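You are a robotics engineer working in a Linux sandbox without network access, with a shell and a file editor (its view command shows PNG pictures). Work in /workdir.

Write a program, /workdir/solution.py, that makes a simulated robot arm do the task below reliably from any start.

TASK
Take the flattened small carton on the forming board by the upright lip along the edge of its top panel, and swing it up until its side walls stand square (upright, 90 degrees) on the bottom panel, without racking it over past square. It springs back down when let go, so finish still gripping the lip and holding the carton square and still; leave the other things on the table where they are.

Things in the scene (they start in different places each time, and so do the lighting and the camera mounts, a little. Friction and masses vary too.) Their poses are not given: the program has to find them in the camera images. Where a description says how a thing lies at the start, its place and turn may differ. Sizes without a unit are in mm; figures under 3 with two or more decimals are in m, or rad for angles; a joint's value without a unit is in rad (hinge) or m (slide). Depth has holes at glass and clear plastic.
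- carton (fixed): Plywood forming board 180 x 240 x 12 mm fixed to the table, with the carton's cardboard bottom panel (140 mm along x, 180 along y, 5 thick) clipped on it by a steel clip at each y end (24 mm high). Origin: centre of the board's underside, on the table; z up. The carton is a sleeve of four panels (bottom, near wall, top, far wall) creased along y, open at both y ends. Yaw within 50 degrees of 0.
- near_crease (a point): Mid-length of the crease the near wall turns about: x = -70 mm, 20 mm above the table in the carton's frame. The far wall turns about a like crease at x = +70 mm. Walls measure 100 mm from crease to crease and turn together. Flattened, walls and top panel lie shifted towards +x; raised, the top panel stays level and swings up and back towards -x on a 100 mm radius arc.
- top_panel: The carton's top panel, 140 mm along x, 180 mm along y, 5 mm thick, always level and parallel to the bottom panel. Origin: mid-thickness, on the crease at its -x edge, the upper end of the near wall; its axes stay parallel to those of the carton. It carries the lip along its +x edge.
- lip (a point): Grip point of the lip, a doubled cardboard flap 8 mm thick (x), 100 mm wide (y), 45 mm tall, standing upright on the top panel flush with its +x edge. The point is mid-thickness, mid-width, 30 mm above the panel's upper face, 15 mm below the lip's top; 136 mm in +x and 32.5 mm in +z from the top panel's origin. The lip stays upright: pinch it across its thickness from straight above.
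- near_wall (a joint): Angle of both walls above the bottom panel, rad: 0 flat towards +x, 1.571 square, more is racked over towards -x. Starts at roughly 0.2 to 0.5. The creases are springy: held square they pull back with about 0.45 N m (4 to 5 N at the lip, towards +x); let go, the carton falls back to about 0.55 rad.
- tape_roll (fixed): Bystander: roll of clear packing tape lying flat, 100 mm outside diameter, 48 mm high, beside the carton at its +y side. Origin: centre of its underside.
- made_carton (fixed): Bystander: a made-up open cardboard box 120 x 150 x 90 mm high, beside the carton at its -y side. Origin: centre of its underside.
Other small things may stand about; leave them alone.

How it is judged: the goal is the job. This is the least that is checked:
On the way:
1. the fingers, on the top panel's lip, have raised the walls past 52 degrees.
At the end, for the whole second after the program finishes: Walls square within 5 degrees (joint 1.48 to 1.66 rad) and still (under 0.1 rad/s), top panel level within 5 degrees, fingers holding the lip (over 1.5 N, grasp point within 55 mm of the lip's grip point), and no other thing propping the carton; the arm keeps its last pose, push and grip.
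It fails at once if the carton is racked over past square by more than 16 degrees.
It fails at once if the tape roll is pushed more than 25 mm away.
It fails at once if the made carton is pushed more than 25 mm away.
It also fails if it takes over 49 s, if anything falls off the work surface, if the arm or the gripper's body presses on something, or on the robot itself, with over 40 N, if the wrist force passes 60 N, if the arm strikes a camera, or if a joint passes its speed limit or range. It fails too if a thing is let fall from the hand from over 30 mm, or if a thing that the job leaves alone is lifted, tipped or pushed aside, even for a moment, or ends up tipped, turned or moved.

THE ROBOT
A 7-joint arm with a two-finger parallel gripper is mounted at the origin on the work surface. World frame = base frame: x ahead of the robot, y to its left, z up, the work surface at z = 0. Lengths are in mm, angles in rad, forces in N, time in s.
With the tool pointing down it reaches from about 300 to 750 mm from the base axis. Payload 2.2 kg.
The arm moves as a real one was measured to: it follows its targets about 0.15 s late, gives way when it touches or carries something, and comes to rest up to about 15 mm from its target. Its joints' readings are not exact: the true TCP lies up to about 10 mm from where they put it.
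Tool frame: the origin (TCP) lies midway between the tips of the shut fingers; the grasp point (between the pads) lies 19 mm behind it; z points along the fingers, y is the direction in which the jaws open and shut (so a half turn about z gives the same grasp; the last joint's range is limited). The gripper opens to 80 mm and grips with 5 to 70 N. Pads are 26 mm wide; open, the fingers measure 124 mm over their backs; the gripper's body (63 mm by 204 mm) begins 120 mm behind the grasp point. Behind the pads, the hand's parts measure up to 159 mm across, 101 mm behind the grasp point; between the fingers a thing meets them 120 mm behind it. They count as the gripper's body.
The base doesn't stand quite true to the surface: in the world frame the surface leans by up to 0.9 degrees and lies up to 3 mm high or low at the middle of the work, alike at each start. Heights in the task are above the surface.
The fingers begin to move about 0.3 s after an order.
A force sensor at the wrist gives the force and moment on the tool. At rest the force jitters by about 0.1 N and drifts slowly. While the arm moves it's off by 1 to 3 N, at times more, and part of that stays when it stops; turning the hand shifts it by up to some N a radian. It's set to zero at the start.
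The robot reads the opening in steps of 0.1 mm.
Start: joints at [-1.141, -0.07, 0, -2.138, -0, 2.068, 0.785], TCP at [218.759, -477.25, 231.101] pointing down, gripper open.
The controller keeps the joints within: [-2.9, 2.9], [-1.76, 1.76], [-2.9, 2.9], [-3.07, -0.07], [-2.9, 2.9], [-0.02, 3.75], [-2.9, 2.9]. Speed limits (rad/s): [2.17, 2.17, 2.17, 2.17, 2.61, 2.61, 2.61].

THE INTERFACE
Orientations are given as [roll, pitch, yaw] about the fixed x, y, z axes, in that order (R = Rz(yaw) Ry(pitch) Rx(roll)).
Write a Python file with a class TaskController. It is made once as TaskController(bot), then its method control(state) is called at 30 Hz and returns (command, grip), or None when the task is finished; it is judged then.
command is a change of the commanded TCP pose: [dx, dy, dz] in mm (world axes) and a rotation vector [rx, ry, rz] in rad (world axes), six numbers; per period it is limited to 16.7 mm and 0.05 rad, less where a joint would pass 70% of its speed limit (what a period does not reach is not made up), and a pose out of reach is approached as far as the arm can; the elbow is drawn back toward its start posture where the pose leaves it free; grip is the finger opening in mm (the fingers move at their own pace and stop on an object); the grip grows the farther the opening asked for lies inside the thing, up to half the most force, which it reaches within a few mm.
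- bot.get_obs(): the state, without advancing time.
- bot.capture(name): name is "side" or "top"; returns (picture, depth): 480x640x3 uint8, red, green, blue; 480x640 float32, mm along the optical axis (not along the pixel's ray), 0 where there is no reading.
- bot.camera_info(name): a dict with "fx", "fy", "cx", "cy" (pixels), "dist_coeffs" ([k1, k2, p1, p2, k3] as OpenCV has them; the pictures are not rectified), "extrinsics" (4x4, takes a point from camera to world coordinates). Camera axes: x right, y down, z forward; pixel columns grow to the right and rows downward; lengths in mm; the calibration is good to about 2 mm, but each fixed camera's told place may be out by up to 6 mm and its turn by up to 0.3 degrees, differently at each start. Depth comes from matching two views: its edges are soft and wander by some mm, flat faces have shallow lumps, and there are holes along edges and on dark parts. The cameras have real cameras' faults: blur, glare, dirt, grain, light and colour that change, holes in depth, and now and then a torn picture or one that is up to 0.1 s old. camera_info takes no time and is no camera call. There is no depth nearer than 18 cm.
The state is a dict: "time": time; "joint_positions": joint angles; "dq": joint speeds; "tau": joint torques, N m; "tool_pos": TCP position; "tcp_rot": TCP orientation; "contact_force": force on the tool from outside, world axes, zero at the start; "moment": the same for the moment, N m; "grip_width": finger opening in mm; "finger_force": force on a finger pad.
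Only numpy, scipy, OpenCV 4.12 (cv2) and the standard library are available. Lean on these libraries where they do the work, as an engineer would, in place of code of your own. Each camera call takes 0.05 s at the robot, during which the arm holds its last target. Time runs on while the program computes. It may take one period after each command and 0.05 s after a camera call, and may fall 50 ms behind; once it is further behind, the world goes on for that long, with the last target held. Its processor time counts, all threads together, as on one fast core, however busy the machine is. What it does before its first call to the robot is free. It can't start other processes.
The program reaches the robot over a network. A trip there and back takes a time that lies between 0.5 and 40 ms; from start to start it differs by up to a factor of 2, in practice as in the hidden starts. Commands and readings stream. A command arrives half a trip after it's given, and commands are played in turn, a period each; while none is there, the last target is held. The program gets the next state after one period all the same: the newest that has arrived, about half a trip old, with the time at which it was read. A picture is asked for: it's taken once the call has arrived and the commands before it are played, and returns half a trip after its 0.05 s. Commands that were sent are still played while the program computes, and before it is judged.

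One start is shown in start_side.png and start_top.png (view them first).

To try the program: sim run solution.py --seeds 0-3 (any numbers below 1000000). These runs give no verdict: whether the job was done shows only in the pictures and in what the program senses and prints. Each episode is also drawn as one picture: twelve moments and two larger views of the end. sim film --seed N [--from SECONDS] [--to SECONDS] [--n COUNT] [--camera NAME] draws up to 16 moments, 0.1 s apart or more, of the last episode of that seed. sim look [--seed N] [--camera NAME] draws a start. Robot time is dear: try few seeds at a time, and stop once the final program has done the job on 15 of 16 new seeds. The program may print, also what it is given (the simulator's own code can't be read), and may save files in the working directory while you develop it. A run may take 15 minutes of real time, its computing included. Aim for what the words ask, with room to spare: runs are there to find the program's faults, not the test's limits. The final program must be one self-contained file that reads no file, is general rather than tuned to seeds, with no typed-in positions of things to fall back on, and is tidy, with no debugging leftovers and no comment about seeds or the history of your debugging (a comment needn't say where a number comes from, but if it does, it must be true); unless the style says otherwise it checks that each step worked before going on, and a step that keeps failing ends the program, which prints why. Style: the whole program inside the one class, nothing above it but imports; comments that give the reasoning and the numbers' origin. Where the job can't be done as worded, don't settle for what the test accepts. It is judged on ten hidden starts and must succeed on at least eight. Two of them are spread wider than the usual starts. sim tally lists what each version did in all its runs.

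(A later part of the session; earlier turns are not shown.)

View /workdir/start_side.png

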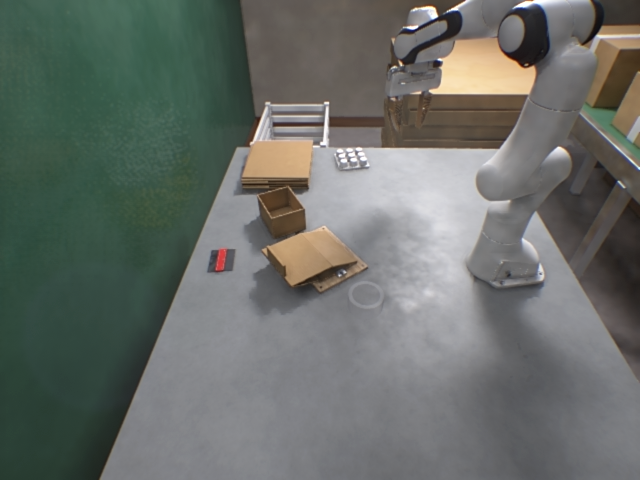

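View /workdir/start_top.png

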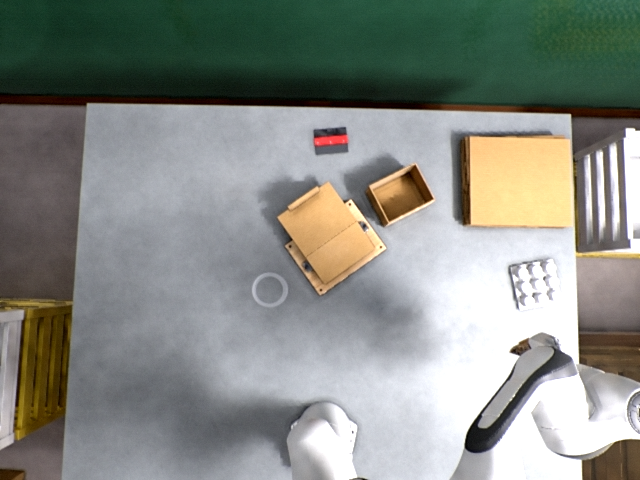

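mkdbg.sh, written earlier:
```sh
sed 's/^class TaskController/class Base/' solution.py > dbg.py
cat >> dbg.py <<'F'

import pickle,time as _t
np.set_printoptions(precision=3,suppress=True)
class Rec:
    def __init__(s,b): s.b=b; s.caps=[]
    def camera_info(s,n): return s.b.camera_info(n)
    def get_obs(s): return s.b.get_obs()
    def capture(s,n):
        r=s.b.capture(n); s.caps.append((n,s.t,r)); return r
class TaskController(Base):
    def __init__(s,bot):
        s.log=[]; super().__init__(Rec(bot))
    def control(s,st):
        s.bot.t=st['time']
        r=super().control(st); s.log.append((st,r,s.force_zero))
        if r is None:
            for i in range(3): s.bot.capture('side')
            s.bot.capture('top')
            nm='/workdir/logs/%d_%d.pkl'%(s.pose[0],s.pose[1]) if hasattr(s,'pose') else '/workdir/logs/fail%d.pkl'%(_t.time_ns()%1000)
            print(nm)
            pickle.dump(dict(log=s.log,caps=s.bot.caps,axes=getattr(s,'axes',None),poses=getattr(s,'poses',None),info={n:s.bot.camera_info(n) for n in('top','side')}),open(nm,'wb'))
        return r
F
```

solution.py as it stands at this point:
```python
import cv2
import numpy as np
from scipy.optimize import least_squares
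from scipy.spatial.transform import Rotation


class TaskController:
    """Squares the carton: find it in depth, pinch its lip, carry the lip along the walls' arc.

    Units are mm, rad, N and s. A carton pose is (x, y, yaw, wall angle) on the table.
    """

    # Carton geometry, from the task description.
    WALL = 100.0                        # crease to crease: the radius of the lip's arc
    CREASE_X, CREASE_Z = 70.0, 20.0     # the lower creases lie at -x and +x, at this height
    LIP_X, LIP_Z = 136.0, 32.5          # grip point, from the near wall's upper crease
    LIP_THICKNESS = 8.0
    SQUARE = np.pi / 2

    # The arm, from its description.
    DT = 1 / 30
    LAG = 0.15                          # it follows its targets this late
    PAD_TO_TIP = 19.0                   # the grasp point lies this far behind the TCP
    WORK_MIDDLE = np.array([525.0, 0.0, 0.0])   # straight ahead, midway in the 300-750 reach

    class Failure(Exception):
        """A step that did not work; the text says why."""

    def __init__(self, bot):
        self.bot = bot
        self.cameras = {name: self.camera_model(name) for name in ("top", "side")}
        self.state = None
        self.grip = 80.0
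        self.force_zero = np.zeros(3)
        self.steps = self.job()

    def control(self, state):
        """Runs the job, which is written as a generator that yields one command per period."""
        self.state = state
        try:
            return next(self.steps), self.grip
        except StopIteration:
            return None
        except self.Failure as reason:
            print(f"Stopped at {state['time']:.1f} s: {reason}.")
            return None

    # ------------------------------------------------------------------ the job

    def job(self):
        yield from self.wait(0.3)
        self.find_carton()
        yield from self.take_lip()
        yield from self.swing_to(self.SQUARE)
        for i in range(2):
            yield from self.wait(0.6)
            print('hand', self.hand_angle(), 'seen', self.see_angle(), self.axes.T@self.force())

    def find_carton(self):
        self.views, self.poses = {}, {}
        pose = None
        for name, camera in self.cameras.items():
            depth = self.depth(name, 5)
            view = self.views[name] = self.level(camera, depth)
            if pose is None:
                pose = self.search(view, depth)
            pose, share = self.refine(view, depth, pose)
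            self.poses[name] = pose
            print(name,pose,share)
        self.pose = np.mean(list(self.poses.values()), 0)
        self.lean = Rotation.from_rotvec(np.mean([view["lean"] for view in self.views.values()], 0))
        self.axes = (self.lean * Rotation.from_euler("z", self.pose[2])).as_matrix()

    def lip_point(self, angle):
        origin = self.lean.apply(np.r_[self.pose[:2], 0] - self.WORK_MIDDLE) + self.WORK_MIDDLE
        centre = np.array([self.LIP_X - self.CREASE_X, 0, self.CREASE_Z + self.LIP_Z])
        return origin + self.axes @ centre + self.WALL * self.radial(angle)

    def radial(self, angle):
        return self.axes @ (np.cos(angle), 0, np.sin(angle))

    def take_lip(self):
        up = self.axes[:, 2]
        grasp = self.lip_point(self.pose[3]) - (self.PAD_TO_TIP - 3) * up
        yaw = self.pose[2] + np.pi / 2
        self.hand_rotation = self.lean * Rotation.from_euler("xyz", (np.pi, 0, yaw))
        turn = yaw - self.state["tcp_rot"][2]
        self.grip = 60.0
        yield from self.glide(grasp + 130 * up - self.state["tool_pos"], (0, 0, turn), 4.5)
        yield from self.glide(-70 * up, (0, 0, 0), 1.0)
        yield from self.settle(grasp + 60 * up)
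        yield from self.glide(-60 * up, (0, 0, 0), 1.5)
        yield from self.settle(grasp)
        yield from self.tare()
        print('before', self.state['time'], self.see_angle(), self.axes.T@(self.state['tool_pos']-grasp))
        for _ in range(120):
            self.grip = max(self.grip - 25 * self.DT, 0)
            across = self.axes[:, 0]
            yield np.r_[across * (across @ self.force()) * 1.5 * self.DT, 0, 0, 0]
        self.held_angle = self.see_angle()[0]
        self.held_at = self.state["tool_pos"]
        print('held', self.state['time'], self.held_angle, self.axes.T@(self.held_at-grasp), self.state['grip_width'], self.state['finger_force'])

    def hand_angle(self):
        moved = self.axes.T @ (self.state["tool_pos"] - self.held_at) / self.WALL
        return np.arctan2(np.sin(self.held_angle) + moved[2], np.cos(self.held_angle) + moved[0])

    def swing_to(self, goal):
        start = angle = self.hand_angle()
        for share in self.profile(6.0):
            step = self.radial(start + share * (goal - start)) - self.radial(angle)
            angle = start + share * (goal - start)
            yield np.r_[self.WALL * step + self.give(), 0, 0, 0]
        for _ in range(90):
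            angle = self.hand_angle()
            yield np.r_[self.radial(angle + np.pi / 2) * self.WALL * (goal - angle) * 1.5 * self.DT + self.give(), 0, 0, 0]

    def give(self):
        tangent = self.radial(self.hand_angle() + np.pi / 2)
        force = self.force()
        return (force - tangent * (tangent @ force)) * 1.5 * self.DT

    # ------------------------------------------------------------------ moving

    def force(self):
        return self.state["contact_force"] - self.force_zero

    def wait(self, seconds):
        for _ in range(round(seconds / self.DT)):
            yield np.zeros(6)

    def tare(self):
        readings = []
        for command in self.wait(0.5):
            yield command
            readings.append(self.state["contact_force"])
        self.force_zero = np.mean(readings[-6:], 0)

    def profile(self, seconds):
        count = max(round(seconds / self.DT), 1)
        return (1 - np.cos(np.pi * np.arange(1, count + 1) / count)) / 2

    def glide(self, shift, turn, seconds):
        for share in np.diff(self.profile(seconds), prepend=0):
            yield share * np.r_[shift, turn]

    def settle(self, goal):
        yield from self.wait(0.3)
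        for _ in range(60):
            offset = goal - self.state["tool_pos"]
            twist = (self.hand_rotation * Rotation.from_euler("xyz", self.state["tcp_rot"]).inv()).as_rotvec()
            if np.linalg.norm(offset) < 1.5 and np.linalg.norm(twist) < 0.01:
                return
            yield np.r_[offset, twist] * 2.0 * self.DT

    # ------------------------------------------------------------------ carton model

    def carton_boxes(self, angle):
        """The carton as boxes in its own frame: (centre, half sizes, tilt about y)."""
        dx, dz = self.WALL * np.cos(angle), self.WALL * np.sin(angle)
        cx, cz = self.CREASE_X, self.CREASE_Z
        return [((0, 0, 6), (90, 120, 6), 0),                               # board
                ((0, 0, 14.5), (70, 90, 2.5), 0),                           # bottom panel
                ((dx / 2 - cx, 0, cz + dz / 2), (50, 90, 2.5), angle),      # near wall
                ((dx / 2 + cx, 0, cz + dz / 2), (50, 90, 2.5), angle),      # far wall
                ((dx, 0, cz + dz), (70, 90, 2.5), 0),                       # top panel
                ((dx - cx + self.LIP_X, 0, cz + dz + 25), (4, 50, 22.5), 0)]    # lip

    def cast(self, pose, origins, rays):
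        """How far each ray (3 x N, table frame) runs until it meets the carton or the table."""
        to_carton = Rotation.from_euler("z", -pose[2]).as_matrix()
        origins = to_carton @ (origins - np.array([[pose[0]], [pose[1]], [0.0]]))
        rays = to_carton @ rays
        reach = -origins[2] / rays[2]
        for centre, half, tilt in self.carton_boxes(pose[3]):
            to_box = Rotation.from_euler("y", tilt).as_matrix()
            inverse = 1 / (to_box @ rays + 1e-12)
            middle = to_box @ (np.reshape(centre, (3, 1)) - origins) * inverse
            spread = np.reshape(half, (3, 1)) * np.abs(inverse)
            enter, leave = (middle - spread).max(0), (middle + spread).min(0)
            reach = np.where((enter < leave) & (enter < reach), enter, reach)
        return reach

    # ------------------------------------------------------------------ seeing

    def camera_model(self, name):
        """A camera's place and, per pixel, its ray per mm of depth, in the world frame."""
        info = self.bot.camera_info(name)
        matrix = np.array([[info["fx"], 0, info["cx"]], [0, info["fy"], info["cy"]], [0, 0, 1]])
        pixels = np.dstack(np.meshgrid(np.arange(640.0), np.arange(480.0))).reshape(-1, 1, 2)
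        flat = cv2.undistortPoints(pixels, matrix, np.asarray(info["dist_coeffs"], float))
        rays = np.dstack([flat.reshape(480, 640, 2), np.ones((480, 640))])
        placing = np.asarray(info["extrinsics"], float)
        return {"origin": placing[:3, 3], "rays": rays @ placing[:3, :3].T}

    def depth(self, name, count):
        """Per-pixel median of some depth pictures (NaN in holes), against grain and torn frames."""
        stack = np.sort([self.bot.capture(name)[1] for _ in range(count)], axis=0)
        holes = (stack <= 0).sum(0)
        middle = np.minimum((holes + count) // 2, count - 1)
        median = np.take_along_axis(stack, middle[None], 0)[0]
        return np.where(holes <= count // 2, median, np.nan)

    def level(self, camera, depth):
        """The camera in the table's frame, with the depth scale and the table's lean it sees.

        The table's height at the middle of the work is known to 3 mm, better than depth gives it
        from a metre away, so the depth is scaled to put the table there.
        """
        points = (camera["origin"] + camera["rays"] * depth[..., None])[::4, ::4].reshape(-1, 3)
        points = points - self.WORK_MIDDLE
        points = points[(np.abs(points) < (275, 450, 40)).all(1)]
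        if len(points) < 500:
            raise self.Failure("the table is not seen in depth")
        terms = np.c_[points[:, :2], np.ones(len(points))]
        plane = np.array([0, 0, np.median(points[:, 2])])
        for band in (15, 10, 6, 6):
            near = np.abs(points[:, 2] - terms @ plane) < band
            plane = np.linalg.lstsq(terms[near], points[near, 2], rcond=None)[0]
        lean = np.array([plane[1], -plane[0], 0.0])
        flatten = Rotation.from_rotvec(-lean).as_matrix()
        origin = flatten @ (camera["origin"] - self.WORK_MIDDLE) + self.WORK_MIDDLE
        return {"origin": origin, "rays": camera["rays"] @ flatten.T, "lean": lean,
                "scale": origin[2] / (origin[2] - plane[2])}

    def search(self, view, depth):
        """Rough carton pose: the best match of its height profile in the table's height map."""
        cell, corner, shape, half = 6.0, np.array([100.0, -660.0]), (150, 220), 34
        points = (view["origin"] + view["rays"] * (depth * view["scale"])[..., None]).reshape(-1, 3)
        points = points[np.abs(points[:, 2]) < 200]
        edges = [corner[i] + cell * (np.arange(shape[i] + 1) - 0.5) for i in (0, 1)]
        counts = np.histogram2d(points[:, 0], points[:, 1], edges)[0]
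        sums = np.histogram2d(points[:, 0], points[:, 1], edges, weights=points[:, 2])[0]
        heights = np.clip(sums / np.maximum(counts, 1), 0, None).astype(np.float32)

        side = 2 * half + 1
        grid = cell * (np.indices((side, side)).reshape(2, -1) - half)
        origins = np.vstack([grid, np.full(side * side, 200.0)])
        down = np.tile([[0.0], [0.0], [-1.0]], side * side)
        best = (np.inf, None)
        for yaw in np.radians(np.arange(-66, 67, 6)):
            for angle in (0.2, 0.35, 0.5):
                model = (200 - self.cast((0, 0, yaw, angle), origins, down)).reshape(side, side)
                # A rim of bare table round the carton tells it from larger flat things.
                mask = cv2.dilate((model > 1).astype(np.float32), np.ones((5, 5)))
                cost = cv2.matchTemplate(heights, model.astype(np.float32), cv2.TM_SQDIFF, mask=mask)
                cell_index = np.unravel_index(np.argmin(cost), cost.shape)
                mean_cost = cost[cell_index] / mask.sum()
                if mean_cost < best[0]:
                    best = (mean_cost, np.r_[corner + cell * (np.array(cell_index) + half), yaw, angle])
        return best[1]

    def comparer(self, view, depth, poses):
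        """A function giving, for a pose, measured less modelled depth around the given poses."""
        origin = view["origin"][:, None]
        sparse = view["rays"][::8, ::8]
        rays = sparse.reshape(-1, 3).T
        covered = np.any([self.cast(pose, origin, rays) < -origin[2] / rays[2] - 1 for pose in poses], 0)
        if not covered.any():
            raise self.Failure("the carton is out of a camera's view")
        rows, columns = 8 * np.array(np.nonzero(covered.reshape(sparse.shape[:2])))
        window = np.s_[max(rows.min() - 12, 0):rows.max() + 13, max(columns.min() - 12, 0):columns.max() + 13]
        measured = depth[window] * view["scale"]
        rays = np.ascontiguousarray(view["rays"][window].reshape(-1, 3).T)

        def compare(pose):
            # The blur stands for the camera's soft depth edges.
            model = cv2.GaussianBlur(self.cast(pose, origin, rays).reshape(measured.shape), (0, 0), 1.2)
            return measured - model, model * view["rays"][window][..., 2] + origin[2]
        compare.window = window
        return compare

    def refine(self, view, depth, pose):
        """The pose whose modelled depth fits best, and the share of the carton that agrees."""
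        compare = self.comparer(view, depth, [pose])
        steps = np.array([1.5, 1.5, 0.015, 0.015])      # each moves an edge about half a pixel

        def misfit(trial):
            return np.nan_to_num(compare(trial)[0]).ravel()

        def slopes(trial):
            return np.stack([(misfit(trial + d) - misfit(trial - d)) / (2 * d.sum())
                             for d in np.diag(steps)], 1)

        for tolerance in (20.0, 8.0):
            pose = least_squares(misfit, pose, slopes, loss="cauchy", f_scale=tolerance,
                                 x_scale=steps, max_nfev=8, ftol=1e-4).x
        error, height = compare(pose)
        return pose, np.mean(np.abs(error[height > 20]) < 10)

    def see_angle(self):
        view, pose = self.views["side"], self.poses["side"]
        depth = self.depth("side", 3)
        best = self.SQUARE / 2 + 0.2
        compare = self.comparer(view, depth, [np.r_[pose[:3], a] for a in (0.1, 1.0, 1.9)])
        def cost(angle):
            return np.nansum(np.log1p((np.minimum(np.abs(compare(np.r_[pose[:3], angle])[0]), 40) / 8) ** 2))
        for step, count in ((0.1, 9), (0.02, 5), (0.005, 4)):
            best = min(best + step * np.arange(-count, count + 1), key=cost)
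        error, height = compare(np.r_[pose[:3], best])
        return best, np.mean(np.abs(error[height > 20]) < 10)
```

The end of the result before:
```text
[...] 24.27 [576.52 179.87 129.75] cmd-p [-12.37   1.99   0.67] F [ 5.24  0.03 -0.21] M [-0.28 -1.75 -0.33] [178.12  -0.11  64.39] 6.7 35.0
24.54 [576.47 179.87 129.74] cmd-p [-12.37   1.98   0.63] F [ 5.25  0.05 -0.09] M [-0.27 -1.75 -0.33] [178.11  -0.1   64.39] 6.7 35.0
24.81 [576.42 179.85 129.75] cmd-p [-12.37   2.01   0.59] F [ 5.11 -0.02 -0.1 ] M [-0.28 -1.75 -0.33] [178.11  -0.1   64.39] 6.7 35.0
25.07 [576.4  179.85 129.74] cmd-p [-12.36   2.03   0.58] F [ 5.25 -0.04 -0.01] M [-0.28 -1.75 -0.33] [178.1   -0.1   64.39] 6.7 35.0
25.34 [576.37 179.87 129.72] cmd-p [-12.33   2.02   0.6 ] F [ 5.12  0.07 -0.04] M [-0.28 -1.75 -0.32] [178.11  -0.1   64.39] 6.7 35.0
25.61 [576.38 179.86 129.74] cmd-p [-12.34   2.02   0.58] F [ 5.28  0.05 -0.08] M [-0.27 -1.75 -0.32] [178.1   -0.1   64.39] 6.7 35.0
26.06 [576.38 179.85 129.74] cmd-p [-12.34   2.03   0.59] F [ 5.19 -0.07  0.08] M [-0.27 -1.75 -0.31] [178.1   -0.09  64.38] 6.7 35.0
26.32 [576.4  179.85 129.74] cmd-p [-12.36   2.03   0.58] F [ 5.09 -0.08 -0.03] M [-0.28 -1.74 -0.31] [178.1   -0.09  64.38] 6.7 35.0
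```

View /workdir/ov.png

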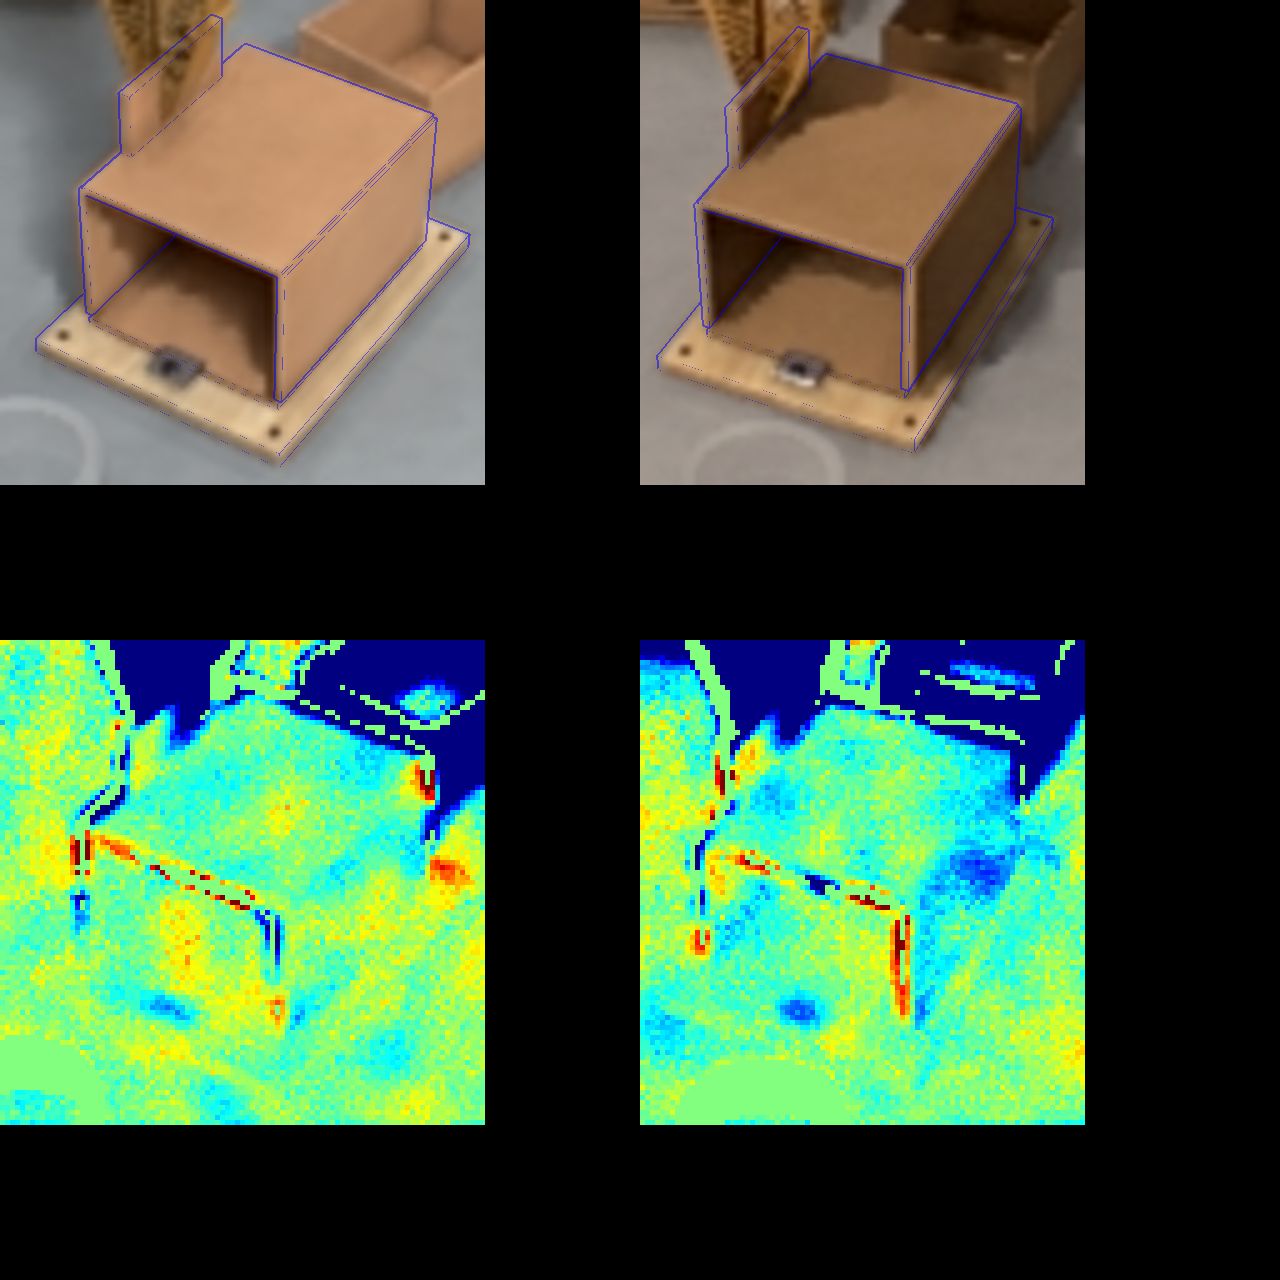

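```bash
cd /workdir; cat > solution.py <<'E'
import cv2
import numpy as np
from scipy.optimize import least_squares
from scipy.spatial.transform import Rotation


class TaskController:
    """Squares the carton: finds it in depth, pinches its lip and carries the lip along its arc.

    Cameras and joint readings are each some 10 mm out, and 9 mm at the lip is already 5 degrees.
    So no absolute position decides where the swing ends. The wall angle is judged from the hand's
    travel since the pinch, and from the side camera's view against its own first view; fixed
    offsets cancel in both. The wrist force keeps the hand on the arc that the creases dictate.

    Units are mm, rad, N and s. A carton pose is (x, y, yaw, wall angle) in the table's frame.
    """

    # The carton, from the task description.
    WALL = 100.0                        # crease to crease: the radius of the lip's arc
    CREASE_X, CREASE_Z = 70.0, 20.0     # the lower creases lie at -x and +x, at this height
    LIP_X, LIP_Z = 136.0, 32.5          # the grip point, from the near wall's upper crease
    LIP_THICKNESS = 8.0
    SQUARE = np.pi / 2

    # The robot, from its description.
    DT = 1 / 30
    PAD_TO_TIP = 19.0                   # the grasp point lies this far behind the TCP
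    WORK_MIDDLE = np.array([525.0, 0.0, 0.0])   # straight ahead, midway in the 300-750 mm reach

    # Choices.
    TRIES = 3
    OPENING = 70.0          # 31 mm free each side of the lip: twice the arm's and a camera's errors
    GRASP_RAISE = 3.0       # fingertips 14 mm above the panel, clear of it with the TCP 10 mm out
    HOVER = 60.0            # above the grasp: fingertips 29 mm over the lip's top
    TRAVEL = 130.0          # above the grasp: fingertips some 100 mm over the 90 mm box
    GAIN = 1.5              # 1/s, position feedback; gentle because the arm follows 0.15 s late
    GIVE = 1.5              # mm/s per N; the arm is soft (about 0.5 N/mm), so this is gentle too
    FORCE_LIMIT = 20.0      # four times the creases' pull, half of what the arm may press with
    DEADLINE = 47.0         # 2 s short of the time allowed

    class Failure(Exception):
        """A step that did not work; the text says why."""

    def __init__(self, bot):
        self.bot = bot
        self.cameras = {name: self.camera_model(name) for name in ("top", "side")}
        self.state = None
        self.grip = self.OPENING
        self.force_zero = np.zeros(3)
        self.side_view = self.side_pose = None      # the side camera, and the carton as it sees it
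        self.axes = self.arc_centre = None          # the carton in the world
        self.hand_rotation = None                   # pointing down, jaws across the lip
        self.held_at = self.held_angle = None       # TCP and wall angle just after the pinch
        self.steps = self.job()

    def control(self, state):
        """Runs the job, which is written as generators that yield one command per period."""
        self.state = state
        try:
            if state["time"] > self.DEADLINE:
                raise self.Failure("out of time")
            return next(self.steps), self.grip
        except StopIteration:
            return None
        except self.Failure as reason:
            print(f"Stopped at {state['time']:.1f} s: {reason}.")
            return None

    # ------------------------------------------------------------------ the job

    def job(self):
        # The start angle is not a rest angle for certain, so the creases get a moment to settle.
        yield from self.wait(0.3)
        yaw, angle = self.find_carton()
        yield from self.travel(yaw, angle)
        yield from self.take_lip(angle)
        yield from self.swing()
        yield from self.square_up()

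    def find_carton(self):
        """Fits the carton in both cameras, which must agree. Returns its yaw and wall angle."""
        for _ in range(self.TRIES):
            top_depth, side_depth = self.depth("top", 5), self.depth("side", 5)
            top, side = self.level("top", top_depth), self.level("side", side_depth)
            top_pose, top_share = self.refine(top, top_depth, self.search(top, top_depth))
            side_pose, side_share = self.refine(side, side_depth, top_pose)
            # Each camera may be out by 6 mm in place, 6 mm through its turn and 2 mm in calibration.
            agreed = (np.abs(top_pose - side_pose) < (28, 28, 0.1, 0.15)).all()
            if agreed and min(top_share, side_share) > 0.7:
                break
        else:
            raise self.Failure("the cameras show no carton that they agree on")

        self.side_view, self.side_pose = side, side_pose
        x, y, yaw, angle = (top_pose + side_pose) / 2
        lean = Rotation.from_rotvec((top["lean"] + side["lean"]) / 2)
        frame = lean * Rotation.from_euler("z", yaw)
        origin = lean.apply((x, y, 0) - self.WORK_MIDDLE) + self.WORK_MIDDLE
        self.axes = frame.as_matrix()
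        self.arc_centre = origin + frame.apply(
            (self.LIP_X - self.CREASE_X, 0, self.CREASE_Z + self.LIP_Z))
        self.hand_rotation = frame * Rotation.from_euler("xyz", (np.pi, 0, np.pi / 2))
        return yaw, angle

    def travel(self, yaw, angle):
        """Crosses the table high up, turning the jaws across the lip."""
        # Of the two equal grasps, carton yaw + 90 degrees keeps the last joint far from its limits.
        # The turn can pass half a revolution, so it is not wrapped; 3.6 rad in 4.5 s peaks at
        # 0.042 rad a period, inside the 0.05 allowed.
        turn = yaw + np.pi / 2 - self.state["tcp_rot"][2]
        shift = self.tcp_over_lip(angle, self.TRAVEL) - self.state["tool_pos"]
        yield from self.glide(shift, 4.5, turn)
        yield from self.glide((self.HOVER - self.TRAVEL) * self.axes[:, 2], 1.0)

    def take_lip(self, angle):
        """Lowers the open fingers astride the lip and pinches it; after a miss, looks again."""
        up = self.axes[:, 2]
        for _ in range(self.TRIES):
            yield from self.settle(self.tcp_over_lip(angle, self.HOVER))
            yield from self.glide(-self.HOVER * up, 1.5)
            yield from self.settle(self.tcp_over_lip(angle, 0))
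            yield from self.tare()
            yield from self.pinch()
            # The flat carton is too soft for the wrist to feel a finger pressing it down, but the
            # camera sees it. Down by 0.15 rad, 14 mm, the pads would hold only the lip's rim.
            seen = self.see_angle()
            if self.holding() and seen > angle - 0.15:
                self.held_at, self.held_angle = np.array(self.state["tool_pos"]), seen
                return
            print("The pinch missed the lip; letting go.")
            self.grip = self.OPENING
            yield from self.wait(1.2)
            yield from self.glide(self.HOVER * up, 1.0)
            angle = self.see_angle()
        raise self.Failure("the fingers did not get hold of the lip")

    def pinch(self):
        """Closes at 25 mm/s. The hand gives way to the first finger's touch, centring on the lip."""
        across = self.axes[:, 0]
        for _ in range(self.periods(self.OPENING / 25 + 0.6)):      # the fingers start 0.3 s late
            self.grip = max(self.grip - 25 * self.DT, 0.0)
            yield self.command(across * (across @ self.force()) * self.GIVE * self.DT)

    def swing(self):
        """Leads the hand along the arc. The soft arm trails it, so this ends short of square."""
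        angles = self.held_angle + self.profile(6.0) * (self.SQUARE - self.held_angle)
        for before, after in zip(angles, angles[1:]):
            yield self.carry(self.WALL * (self.radial(after) - self.radial(before)))
        if self.hand_angle() < self.SQUARE - 0.5:
            raise self.Failure("the carton did not follow the swing")

    def square_up(self):
        """Trims the angle until hand and camera together find the walls square and at rest."""
        goal = self.SQUARE
        for _ in range(self.TRIES + 1):
            yield from self.creep_to(goal)
            yield from self.wait(0.4)
            before = self.hand_angle()
            yield from self.wait(0.4)
            felt, seen = self.hand_angle(), self.see_angle()
            # Each measure is good to a degree or two, so they are averaged. If they are over
            # 5 degrees apart the lip has shifted in the fingers, and only the camera knows.
            angle = (felt + seen) / 2 if abs(felt - seen) < np.radians(5) else seen
            still = abs(felt - before) / 0.4 < 0.02     # a fifth of the rate allowed
            if abs(angle - self.SQUARE) < np.radians(1) and still and self.holding():
                print(f"Holding the walls at {np.degrees(felt):.1f} degrees by the hand, "
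                      f"{np.degrees(seen):.1f} by the camera.")
                return
            # Bounded, so that not even a false picture can rack the carton the fatal 16 degrees.
            goal = min(felt + self.SQUARE - angle, self.SQUARE + np.radians(10))
        raise self.Failure("the walls did not come to rest square")

    def creep_to(self, goal):
        """Feeds the hand along the arc until its travel shows the goal angle, for 4 s at most."""
        for _ in range(self.periods(4.0)):
            angle = self.hand_angle()
            if abs(goal - angle) < 0.004:
                return
            yield self.carry(self.tangent(angle) * self.WALL * (goal - angle) * self.GAIN * self.DT)

    # ------------------------------------------------------------------ the arc

    def radial(self, angle):
        """World direction from a wall's lower crease to its upper one."""
        return self.axes @ (np.cos(angle), 0, np.sin(angle))

    def tangent(self, angle):
        """World direction in which the lip moves as the walls rise."""
        return self.radial(angle + np.pi / 2)

    def tcp_over_lip(self, angle, height):
        """Where the TCP must be for the pads to stand this high over their place on the lip."""
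        lift = height + self.GRASP_RAISE - self.PAD_TO_TIP
        return self.arc_centre + self.WALL * self.radial(angle) + lift * self.axes[:, 2]

    def hand_angle(self):
        """The wall angle that the hand's travel since the pinch implies."""
        wall = self.WALL * self.radial(self.held_angle) + self.state["tool_pos"] - self.held_at
        along, _, up = self.axes.T @ wall
        return np.arctan2(up, along)

    def holding(self):
        """Whether the fingers press on something about as thick as the lip."""
        return abs(self.state["grip_width"] - self.LIP_THICKNESS) < 4 and self.state["finger_force"] > 10

    def carry(self, shift):
        """A command with the lip in hand: it also gives way to any force across the arc."""
        if not self.holding():
            raise self.Failure("the lip slipped out of the fingers")
        force, tangent = self.force(), self.tangent(self.hand_angle())
        return self.command(shift + (force - tangent * (tangent @ force)) * self.GIVE * self.DT)

    # ------------------------------------------------------------------ moving

    def force(self):
        return self.state["contact_force"] - self.force_zero

    def command(self, shift=(0, 0, 0), turn=(0, 0, 0)):
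        """One period's command; every one passes the force check here."""
        if np.linalg.norm(self.force()) > self.FORCE_LIMIT:
            raise self.Failure("the hand met too much force")
        return np.r_[shift, turn].astype(float)

    def periods(self, seconds):
        return round(seconds / self.DT)

    def profile(self, seconds):
        """Progress from 0 to 1, period by period, starting and ending at rest."""
        return (1 - np.cos(np.linspace(0, np.pi, self.periods(seconds) + 1))) / 2

    def wait(self, seconds):
        for _ in range(self.periods(seconds)):
            yield self.command()

    def tare(self):
        """Zeroes the force at rest, since moving and turning the hand leave it some N out."""
        yield from self.wait(0.3)
        readings = []
        for command in self.wait(0.2):
            readings.append(self.state["contact_force"])
            yield command
        self.force_zero = np.mean(readings, 0)

    def glide(self, shift, seconds, yaw_turn=0.0):
        for share in np.diff(self.profile(seconds)):
            yield self.command(share * shift, (0, 0, share * yaw_turn))

    def settle(self, goal):
        """Works off the up to 15 mm by which the arm comes to rest beside its target."""
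        yield from self.wait(0.3)
        for _ in range(self.periods(3.0)):
            offset = goal - self.state["tool_pos"]
            rotation = Rotation.from_euler("xyz", self.state["tcp_rot"])
            twist = (self.hand_rotation * rotation.inv()).as_rotvec()
            if np.linalg.norm(offset) < 2 and np.linalg.norm(twist) < 0.012:
                return
            yield self.command(offset * self.GAIN * self.DT, twist * self.GAIN * self.DT)
        # Short of the aim above, the wide opening and the lip's size still forgive this much.
        if np.linalg.norm(offset) > 10 or np.linalg.norm(twist) > 0.1:
            raise self.Failure("the arm cannot reach the lip")

    # ------------------------------------------------------------------ the carton's shape

    def carton_boxes(self, angle):
        """The carton as boxes in its own frame, (centre, half sizes, tilt about y), as described."""
        dx, dz = self.WALL * np.cos(angle), self.WALL * np.sin(angle)
        cx, cz = self.CREASE_X, self.CREASE_Z
        return [((0, 0, 6), (90, 120, 6), 0),                                   # board
                ((0, 0, 14.5), (70, 90, 2.5), 0),                               # bottom panel
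                ((dx / 2 - cx, 0, cz + dz / 2), (50, 90, 2.5), angle),          # near wall
                ((dx / 2 + cx, 0, cz + dz / 2), (50, 90, 2.5), angle),          # far wall
                ((dx, 0, cz + dz), (70, 90, 2.5), 0),                           # top panel
                ((dx - cx + self.LIP_X, 0, cz + dz + 25), (4, 50, 22.5), 0)]    # lip

    def cast(self, pose, origins, rays):
        """How far each ray (3 x N, table frame) runs until it meets the carton or the table."""
        to_carton = Rotation.from_euler("z", -pose[2]).as_matrix()
        origins = to_carton @ (origins - np.array([[pose[0]], [pose[1]], [0.0]]))
        rays = to_carton @ rays
        reach = -origins[2] / rays[2]
        for centre, half, tilt in self.carton_boxes(pose[3]):
            # A ray is inside a box while it is between all three pairs of its faces.
            to_box = Rotation.from_euler("y", tilt).as_matrix()
            inverse = 1 / (to_box @ rays + 1e-12)
            middle = to_box @ (np.reshape(centre, (3, 1)) - origins) * inverse
            spread = np.reshape(half, (3, 1)) * np.abs(inverse)
            enter, leave = (middle - spread).max(0), (middle + spread).min(0)
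            reach = np.where((enter < leave) & (enter < reach), enter, reach)
        return reach

    # ------------------------------------------------------------------ seeing
    # Depth only: the light varies, and board, carton and bystanders are all much the same brown.

    def camera_model(self, name):
        """A camera's place and, per pixel, its ray per mm of depth, in the world frame."""
        info = self.bot.camera_info(name)
        matrix = np.array([[info["fx"], 0, info["cx"]], [0, info["fy"], info["cy"]], [0, 0, 1]])
        pixels = np.dstack(np.meshgrid(np.arange(640.0), np.arange(480.0))).reshape(-1, 1, 2)
        flat = cv2.undistortPoints(pixels, matrix, np.asarray(info["dist_coeffs"], float))
        rays = np.dstack([flat.reshape(480, 640, 2), np.ones((480, 640))])
        placing = np.asarray(info["extrinsics"], float)
        return placing[:3, 3], rays @ placing[:3, :3].T

    def depth(self, name, count):
        """Per-pixel median of some depth pictures (NaN in holes), against grain and torn frames."""
        stack = np.sort([self.bot.capture(name)[1] for _ in range(count)], axis=0)
        holes = (stack <= 0).sum(0)     # they sort first, so the median lies beyond them
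        middle = np.minimum((holes + count) // 2, count - 1)
        median = np.take_along_axis(stack, middle[None], 0)[0]
        return np.where(holes <= count // 2, median, np.nan)

    def level(self, name, depth):
        """A view: the camera in the table's frame, its depth scale and the table's lean in it.

        The table's height at the middle of the work is known to 3 mm, better than depth gives it
        from a metre away, so the depth is scaled to put the table there.
        """
        origin, rays = self.cameras[name]
        points = (origin + rays[::4, ::4] * depth[::4, ::4, None]).reshape(-1, 3) - self.WORK_MIDDLE
        points = points[(np.abs(points) < (275, 450, 40)).all(1)]
        if len(points) < 500:
            raise self.Failure(f"the {name} camera does not see the table")
        terms = np.c_[points[:, :2], np.ones(len(points))]
        plane = np.array([0, 0, np.median(points[:, 2])])
        for band in (15, 10, 6, 6):     # narrowing to twice the grain sheds the things on the table
            near = np.abs(points[:, 2] - terms @ plane) < band
            plane = np.linalg.lstsq(terms[near], points[near, 2], rcond=None)[0]
        lean = np.array([plane[1], -plane[0], 0.0])
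        flatten = Rotation.from_rotvec(-lean).as_matrix()
        origin = flatten @ (origin - self.WORK_MIDDLE) + self.WORK_MIDDLE
        return {"origin": origin, "rays": rays @ flatten.T, "lean": lean,
                "scale": origin[2] / (origin[2] - plane[2])}

    def search(self, view, depth):
        """Rough carton pose: the best match of its height profile in the table's height map."""
        # Cells of about two pixels, over the arm's reach and a carton's length beyond it.
        cell, corner, shape = 6.0, np.array([60.0, -660.0]), (156, 220)
        ceiling = 200.0     # only the arm is higher
        points = (view["origin"] + view["rays"] * (depth * view["scale"])[..., None]).reshape(-1, 3)
        points = points[np.abs(points[:, 2]) < ceiling]
        edges = [corner[i] + cell * (np.arange(shape[i] + 1) - 0.5) for i in (0, 1)]
        counts = np.histogram2d(points[:, 0], points[:, 1], edges)[0]
        sums = np.histogram2d(points[:, 0], points[:, 1], edges, weights=points[:, 2])[0]
        heights = np.clip(sums / np.maximum(counts, 1), 0, None).astype(np.float32)

        half = 34           # cells; the flat carton's farthest corner is 192 mm from its origin
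        size = 2 * half + 1
        grid = cell * (np.indices((size, size)).reshape(2, -1) - half)
        origins = np.vstack([grid, np.full(size * size, ceiling)])
        down = np.tile([[0.0], [0.0], [-1.0]], size * size)
        best_cost, best_pose = np.inf, None
        for yaw in np.radians(np.arange(-66, 67, 6)):       # the stated 50 degrees, with room
            for angle in (0.2, 0.35, 0.5):
                model = ceiling - self.cast((0, 0, yaw, angle), origins, down)
                model = model.reshape(size, size).astype(np.float32)
                # A rim of bare table round the carton tells it from larger flat things.
                mask = cv2.dilate((model > 1).astype(np.float32), np.ones((5, 5)))
                costs = cv2.matchTemplate(heights, model, cv2.TM_SQDIFF, mask=mask) / mask.sum()
                cost, _, (column, row), _ = cv2.minMaxLoc(costs)
                if cost < best_cost:
                    best_cost = cost
                    best_pose = np.r_[corner + cell * (np.array([row, column]) + half), yaw, angle]
        return best_pose

    def patch(self, view, depth, poses):
        """The part of a view and its depth that shows the carton in any of the given poses."""
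        origin, sparse = view["origin"][:, None], view["rays"][::8, ::8]
        rays = sparse.reshape(-1, 3).T
        table = -origin[2] / rays[2]
        covered = np.any([self.cast(pose, origin, rays) < table - 1 for pose in poses], 0)
        if not covered.any():
            raise self.Failure("the carton is out of a camera's view")
        rows, columns = 8 * np.array(np.nonzero(covered.reshape(sparse.shape[:2])))
        window = tuple(slice(max(i.min() - 12, 0), i.max() + 13) for i in (rows, columns))
        return {"origin": origin, "depth": depth[window] * view["scale"],
                "rays": np.ascontiguousarray(view["rays"][window].reshape(-1, 3).T)}

    def render(self, patch, pose):
        """The depth that the patch should show; the blur stands for the camera's soft edges."""
        sharp = self.cast(pose, patch["origin"], patch["rays"]).reshape(patch["depth"].shape)
        return cv2.GaussianBlur(sharp, (0, 0), 1.2)

    def misfit(self, patch, pose):
        """Measured less modelled depth, pixel by pixel; holes count as nothing."""
        return np.nan_to_num(patch["depth"] - self.render(patch, pose)).ravel()

    def agreement(self, patch, pose):
        """The share of the modelled carton's pixels that the depth confirms within 10 mm."""
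        model = self.render(patch, pose).ravel()
        on_carton = patch["origin"][2] + model * patch["rays"][2] > self.CREASE_Z
        return np.mean(np.abs(patch["depth"].ravel() - model)[on_carton] < 10)

    def refine(self, view, depth, pose):
        """The pose whose modelled depth fits best, and its agreement."""
        patch = self.patch(view, depth, [pose])
        steps = np.array([1.5, 1.5, 0.015, 0.015])      # each moves an edge about half a pixel

        def misfit(trial):
            return self.misfit(patch, trial)

        def slopes(trial):
            return np.stack([(misfit(trial + step) - misfit(trial - step)) / (2 * step.sum())
                             for step in np.diag(steps)], 1)

        # The robust loss, first wide and then tight, leaves the neighbours out of the fit.
        for tolerance in (20.0, 8.0):
            pose = least_squares(misfit, pose, slopes, loss="cauchy", f_scale=tolerance,
                                 x_scale=steps, max_nfev=8, ftol=1e-4).x
        return pose, self.agreement(patch, pose)

    def see_angle(self):
        """The wall angle in the side camera (the arm hides the top one); the board stays put."""
        def posed(angle):
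            return np.r_[self.side_pose[:3], angle]

        def cost(angle):
            # Capped, so that the fingers in front and the box behind weigh the same at any angle.
            error = np.minimum(np.abs(self.misfit(patch, posed(angle))), 40)
            return np.log1p((error / 8) ** 2).sum()

        for _ in range(self.TRIES):
            patch = self.patch(self.side_view, self.depth("side", 3), map(posed, (0.1, 1.0, 1.9)))
            best = 1.0
            for step, count in ((0.1, 9), (0.02, 5), (0.005, 4)):   # flat to racked, then finer
                best = min(best + step * np.arange(-count, count + 1), key=cost)
            if self.agreement(patch, posed(best)) > 0.4:            # the hand hides a part
                return best
        raise self.Failure("the side camera cannot make out the carton")
E
python3 - <<'E'
s=open('/workdir/mkdbg.sh').read()
s=s.replace("""    def control(s,st):""","""    def see_angle(s):
        a=super().see_angle(); print('  t %.1f seen %.3f share %.2f'%(s.state['time'],a,s.sh),'hand %.3f'%s.hand_angle() if s.held_at is not None else 'off %s'%(s.axes.T@(s.state['tool_pos']-s.tcp_over_lip(a,0))),'F',s.axes.T@s.force(),'w %.1f'%s.state['grip_width']); return a
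    def agreement(s,*a):
        s.sh=super().agreement(*a); return s.sh
    def refine(s,*a):
        r=super().refine(*a); print('  fit',r[0],'%.2f'%r[1]); s.pose=r[0]; s.poses={'side':r[0]}; return r
    def control(s,st):""")
s=s.replace("print(nm)","print(nm,'q',st['joint_positions'])")
open('/workdir/mkdbg.sh','w').write(s)
E
rm logs/*; sh mkdbg.sh; sim run dbg.py --seeds 10-15
```

```text
seed 10: ran (26.03 s, 0.6 s of it while the program computed)
  peaks (forces smoothed over 0.04 s; joint_speed as a share of its limit): {'wrist_N': 4.91, 'joint_speed': 0.14}
  printed:
      fit [ 545.875 -106.344   -0.845    0.372] 0.97
      fit [ 548.164 -100.649   -0.853    0.39 ] 0.93
      t 15.5 seen 0.410 share 0.89 off [10.818 -0.19  -0.588] F [ 0.966 -0.877  1.017] w 6.7
      t 24.2 seen 1.595 share 0.84 hand 1.569 F [ 5.158 -0.027 -0.257] w 6.7
    Holding the walls at 89.9 degrees by the hand, 91.4 by the camera.
    /workdir/logs/548_-100.pkl q [-0.28   0.274  0.021 -1.953 -0.018  2.26  -0.209]
seed 11: ran (25.96 s, 0.62 s of it while the program computed)
  peaks (forces smoothed over 0.04 s; joint_speed as a share of its limit): {'wrist_N': 5.09, 'joint_speed': 0.15}
  printed:
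      fit [531.142  42.145  -0.703   0.408] 0.97
      fit [544.875  38.229  -0.714   0.42 ] 0.95
      t 15.6 seen 0.430 share 0.92 off [ 5.735 -0.364 -0.455] F [ 0.582 -0.517  0.363] w 6.7
      t 24.2 seen 1.580 share 0.82 hand 1.570 F [ 4.928  0.087 -0.409] w 6.6
    Holding the walls at 89.9 degrees by the hand, 90.5 by the camera.
    /workdir/logs/544_38.pkl q [-0.023  0.2    0.019 -2.059 -0.023  2.293 -0.091]
seed 12: ran (25.93 s, 0.56 s of it while the program computed)
  peaks (forces smoothed over 0.04 s; joint_speed as a share of its limit): {'wrist_N': 5.63, 'joint_speed': 0.23}
  printed:
      fit [542.974 129.414  -0.272   0.265] 0.98
      fit [546.228 126.546  -0.264   0.266] 0.96
      t 15.4 seen 0.280 share 0.93 off [ 5.172 -0.122 -0.005] F [ 0.547 -0.34   0.408] w 6.7
      t 24.1 seen 1.590 share 0.77 hand 1.568 F [ 4.99   0.03  -0.235] w 6.7
    Holding the walls at 89.9 degrees by the hand, 91.1 by the camera.
    /workdir/logs/546_126.pkl q [ 0.166  0.285  0.019 -1.939 -0.023  2.257 -0.343]
seed 13: ran (26.13 s, 0.7 s of it while the program computed)
  peaks (forces smoothed over 0.04 s; joint_speed as a share of its limit): {'wrist_N': 5.53, 'joint_speed': 0.25}
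  printed:
      fit [557.698 126.908  -0.107   0.257] 0.97
      fit [549.224 121.161  -0.122   0.266] 0.96
      t 15.5 seen 0.285 share 0.92 off [ 5.491 -0.044 -0.896] F [0.197 0.001 0.643] w 6.7
      t 24.3 seen 1.570 share 0.76 hand 1.568 F [ 4.824  0.099 -0.139] w 6.7
    Holding the walls at 89.9 degrees by the hand, 90.0 by the camera.
    /workdir/logs/549_121.pkl q [ 0.175  0.32   0.017 -1.886 -0.024  2.239 -0.489]
seed 14: ran (26.01 s, 0.55 s of it while the program computed)
  peaks (forces smoothed over 0.04 s; joint_speed as a share of its limit): {'wrist_N': 4.93, 'joint_speed': 0.23}
  printed:
      fit [554.061 -25.227   0.257   0.411] 0.97
      fit [559.335 -32.498   0.249   0.408] 0.94
      t 15.5 seen 0.420 share 0.88 off [ 4.521  0.263 -0.205] F [ 0.411 -0.078  0.378] w 6.6
      t 24.2 seen 1.565 share 0.69 hand 1.568 F [ 5.066 -0.123 -0.216] w 6.4
    Holding the walls at 89.9 degrees by the hand, 89.7 by the camera.
    /workdir/logs/559_-32.pkl q [-0.011  0.289 -0.    -1.928 -0.013  2.249 -1.041]
seed 15: ran (25.92 s, 0.68 s of it while the program computed)
  peaks (forces smoothed over 0.04 s; joint_speed as a share of its limit): {'wrist_N': 4.96, 'joint_speed': 0.14}
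  printed:
      fit [532.597   8.42   -0.654   0.378] 0.97
      fit [529.154   9.368  -0.661   0.372] 0.94
      t 15.6 seen 0.400 share 0.91 off [11.158 -0.178 -0.273] F [ 1.075 -0.885  1.157] w 6.7
      t 24.1 seen 1.560 share 0.83 hand 1.569 F [ 4.841  0.198 -0.448] w 6.7
    Holding the walls at 89.9 degrees by the hand, 89.4 by the camera.
    /workdir/logs/529_9.pkl q [-0.078  0.205  0.02  -2.055 -0.021  2.292 -0.197]
seed 10 drawn, picture: /workdir/pics/film_14_10.png
seed 11 drawn, picture: /workdir/pics/film_14_11.png
seed 12 drawn, picture: /workdir/pics/film_14_12.png
seed 13 drawn, picture: /workdir/pics/film_14_13.png
seed 14 drawn, picture: /workdir/pics/film_14_14.png
seed 15 drawn, picture: /workdir/pics/film_14_15.png
6 run
```

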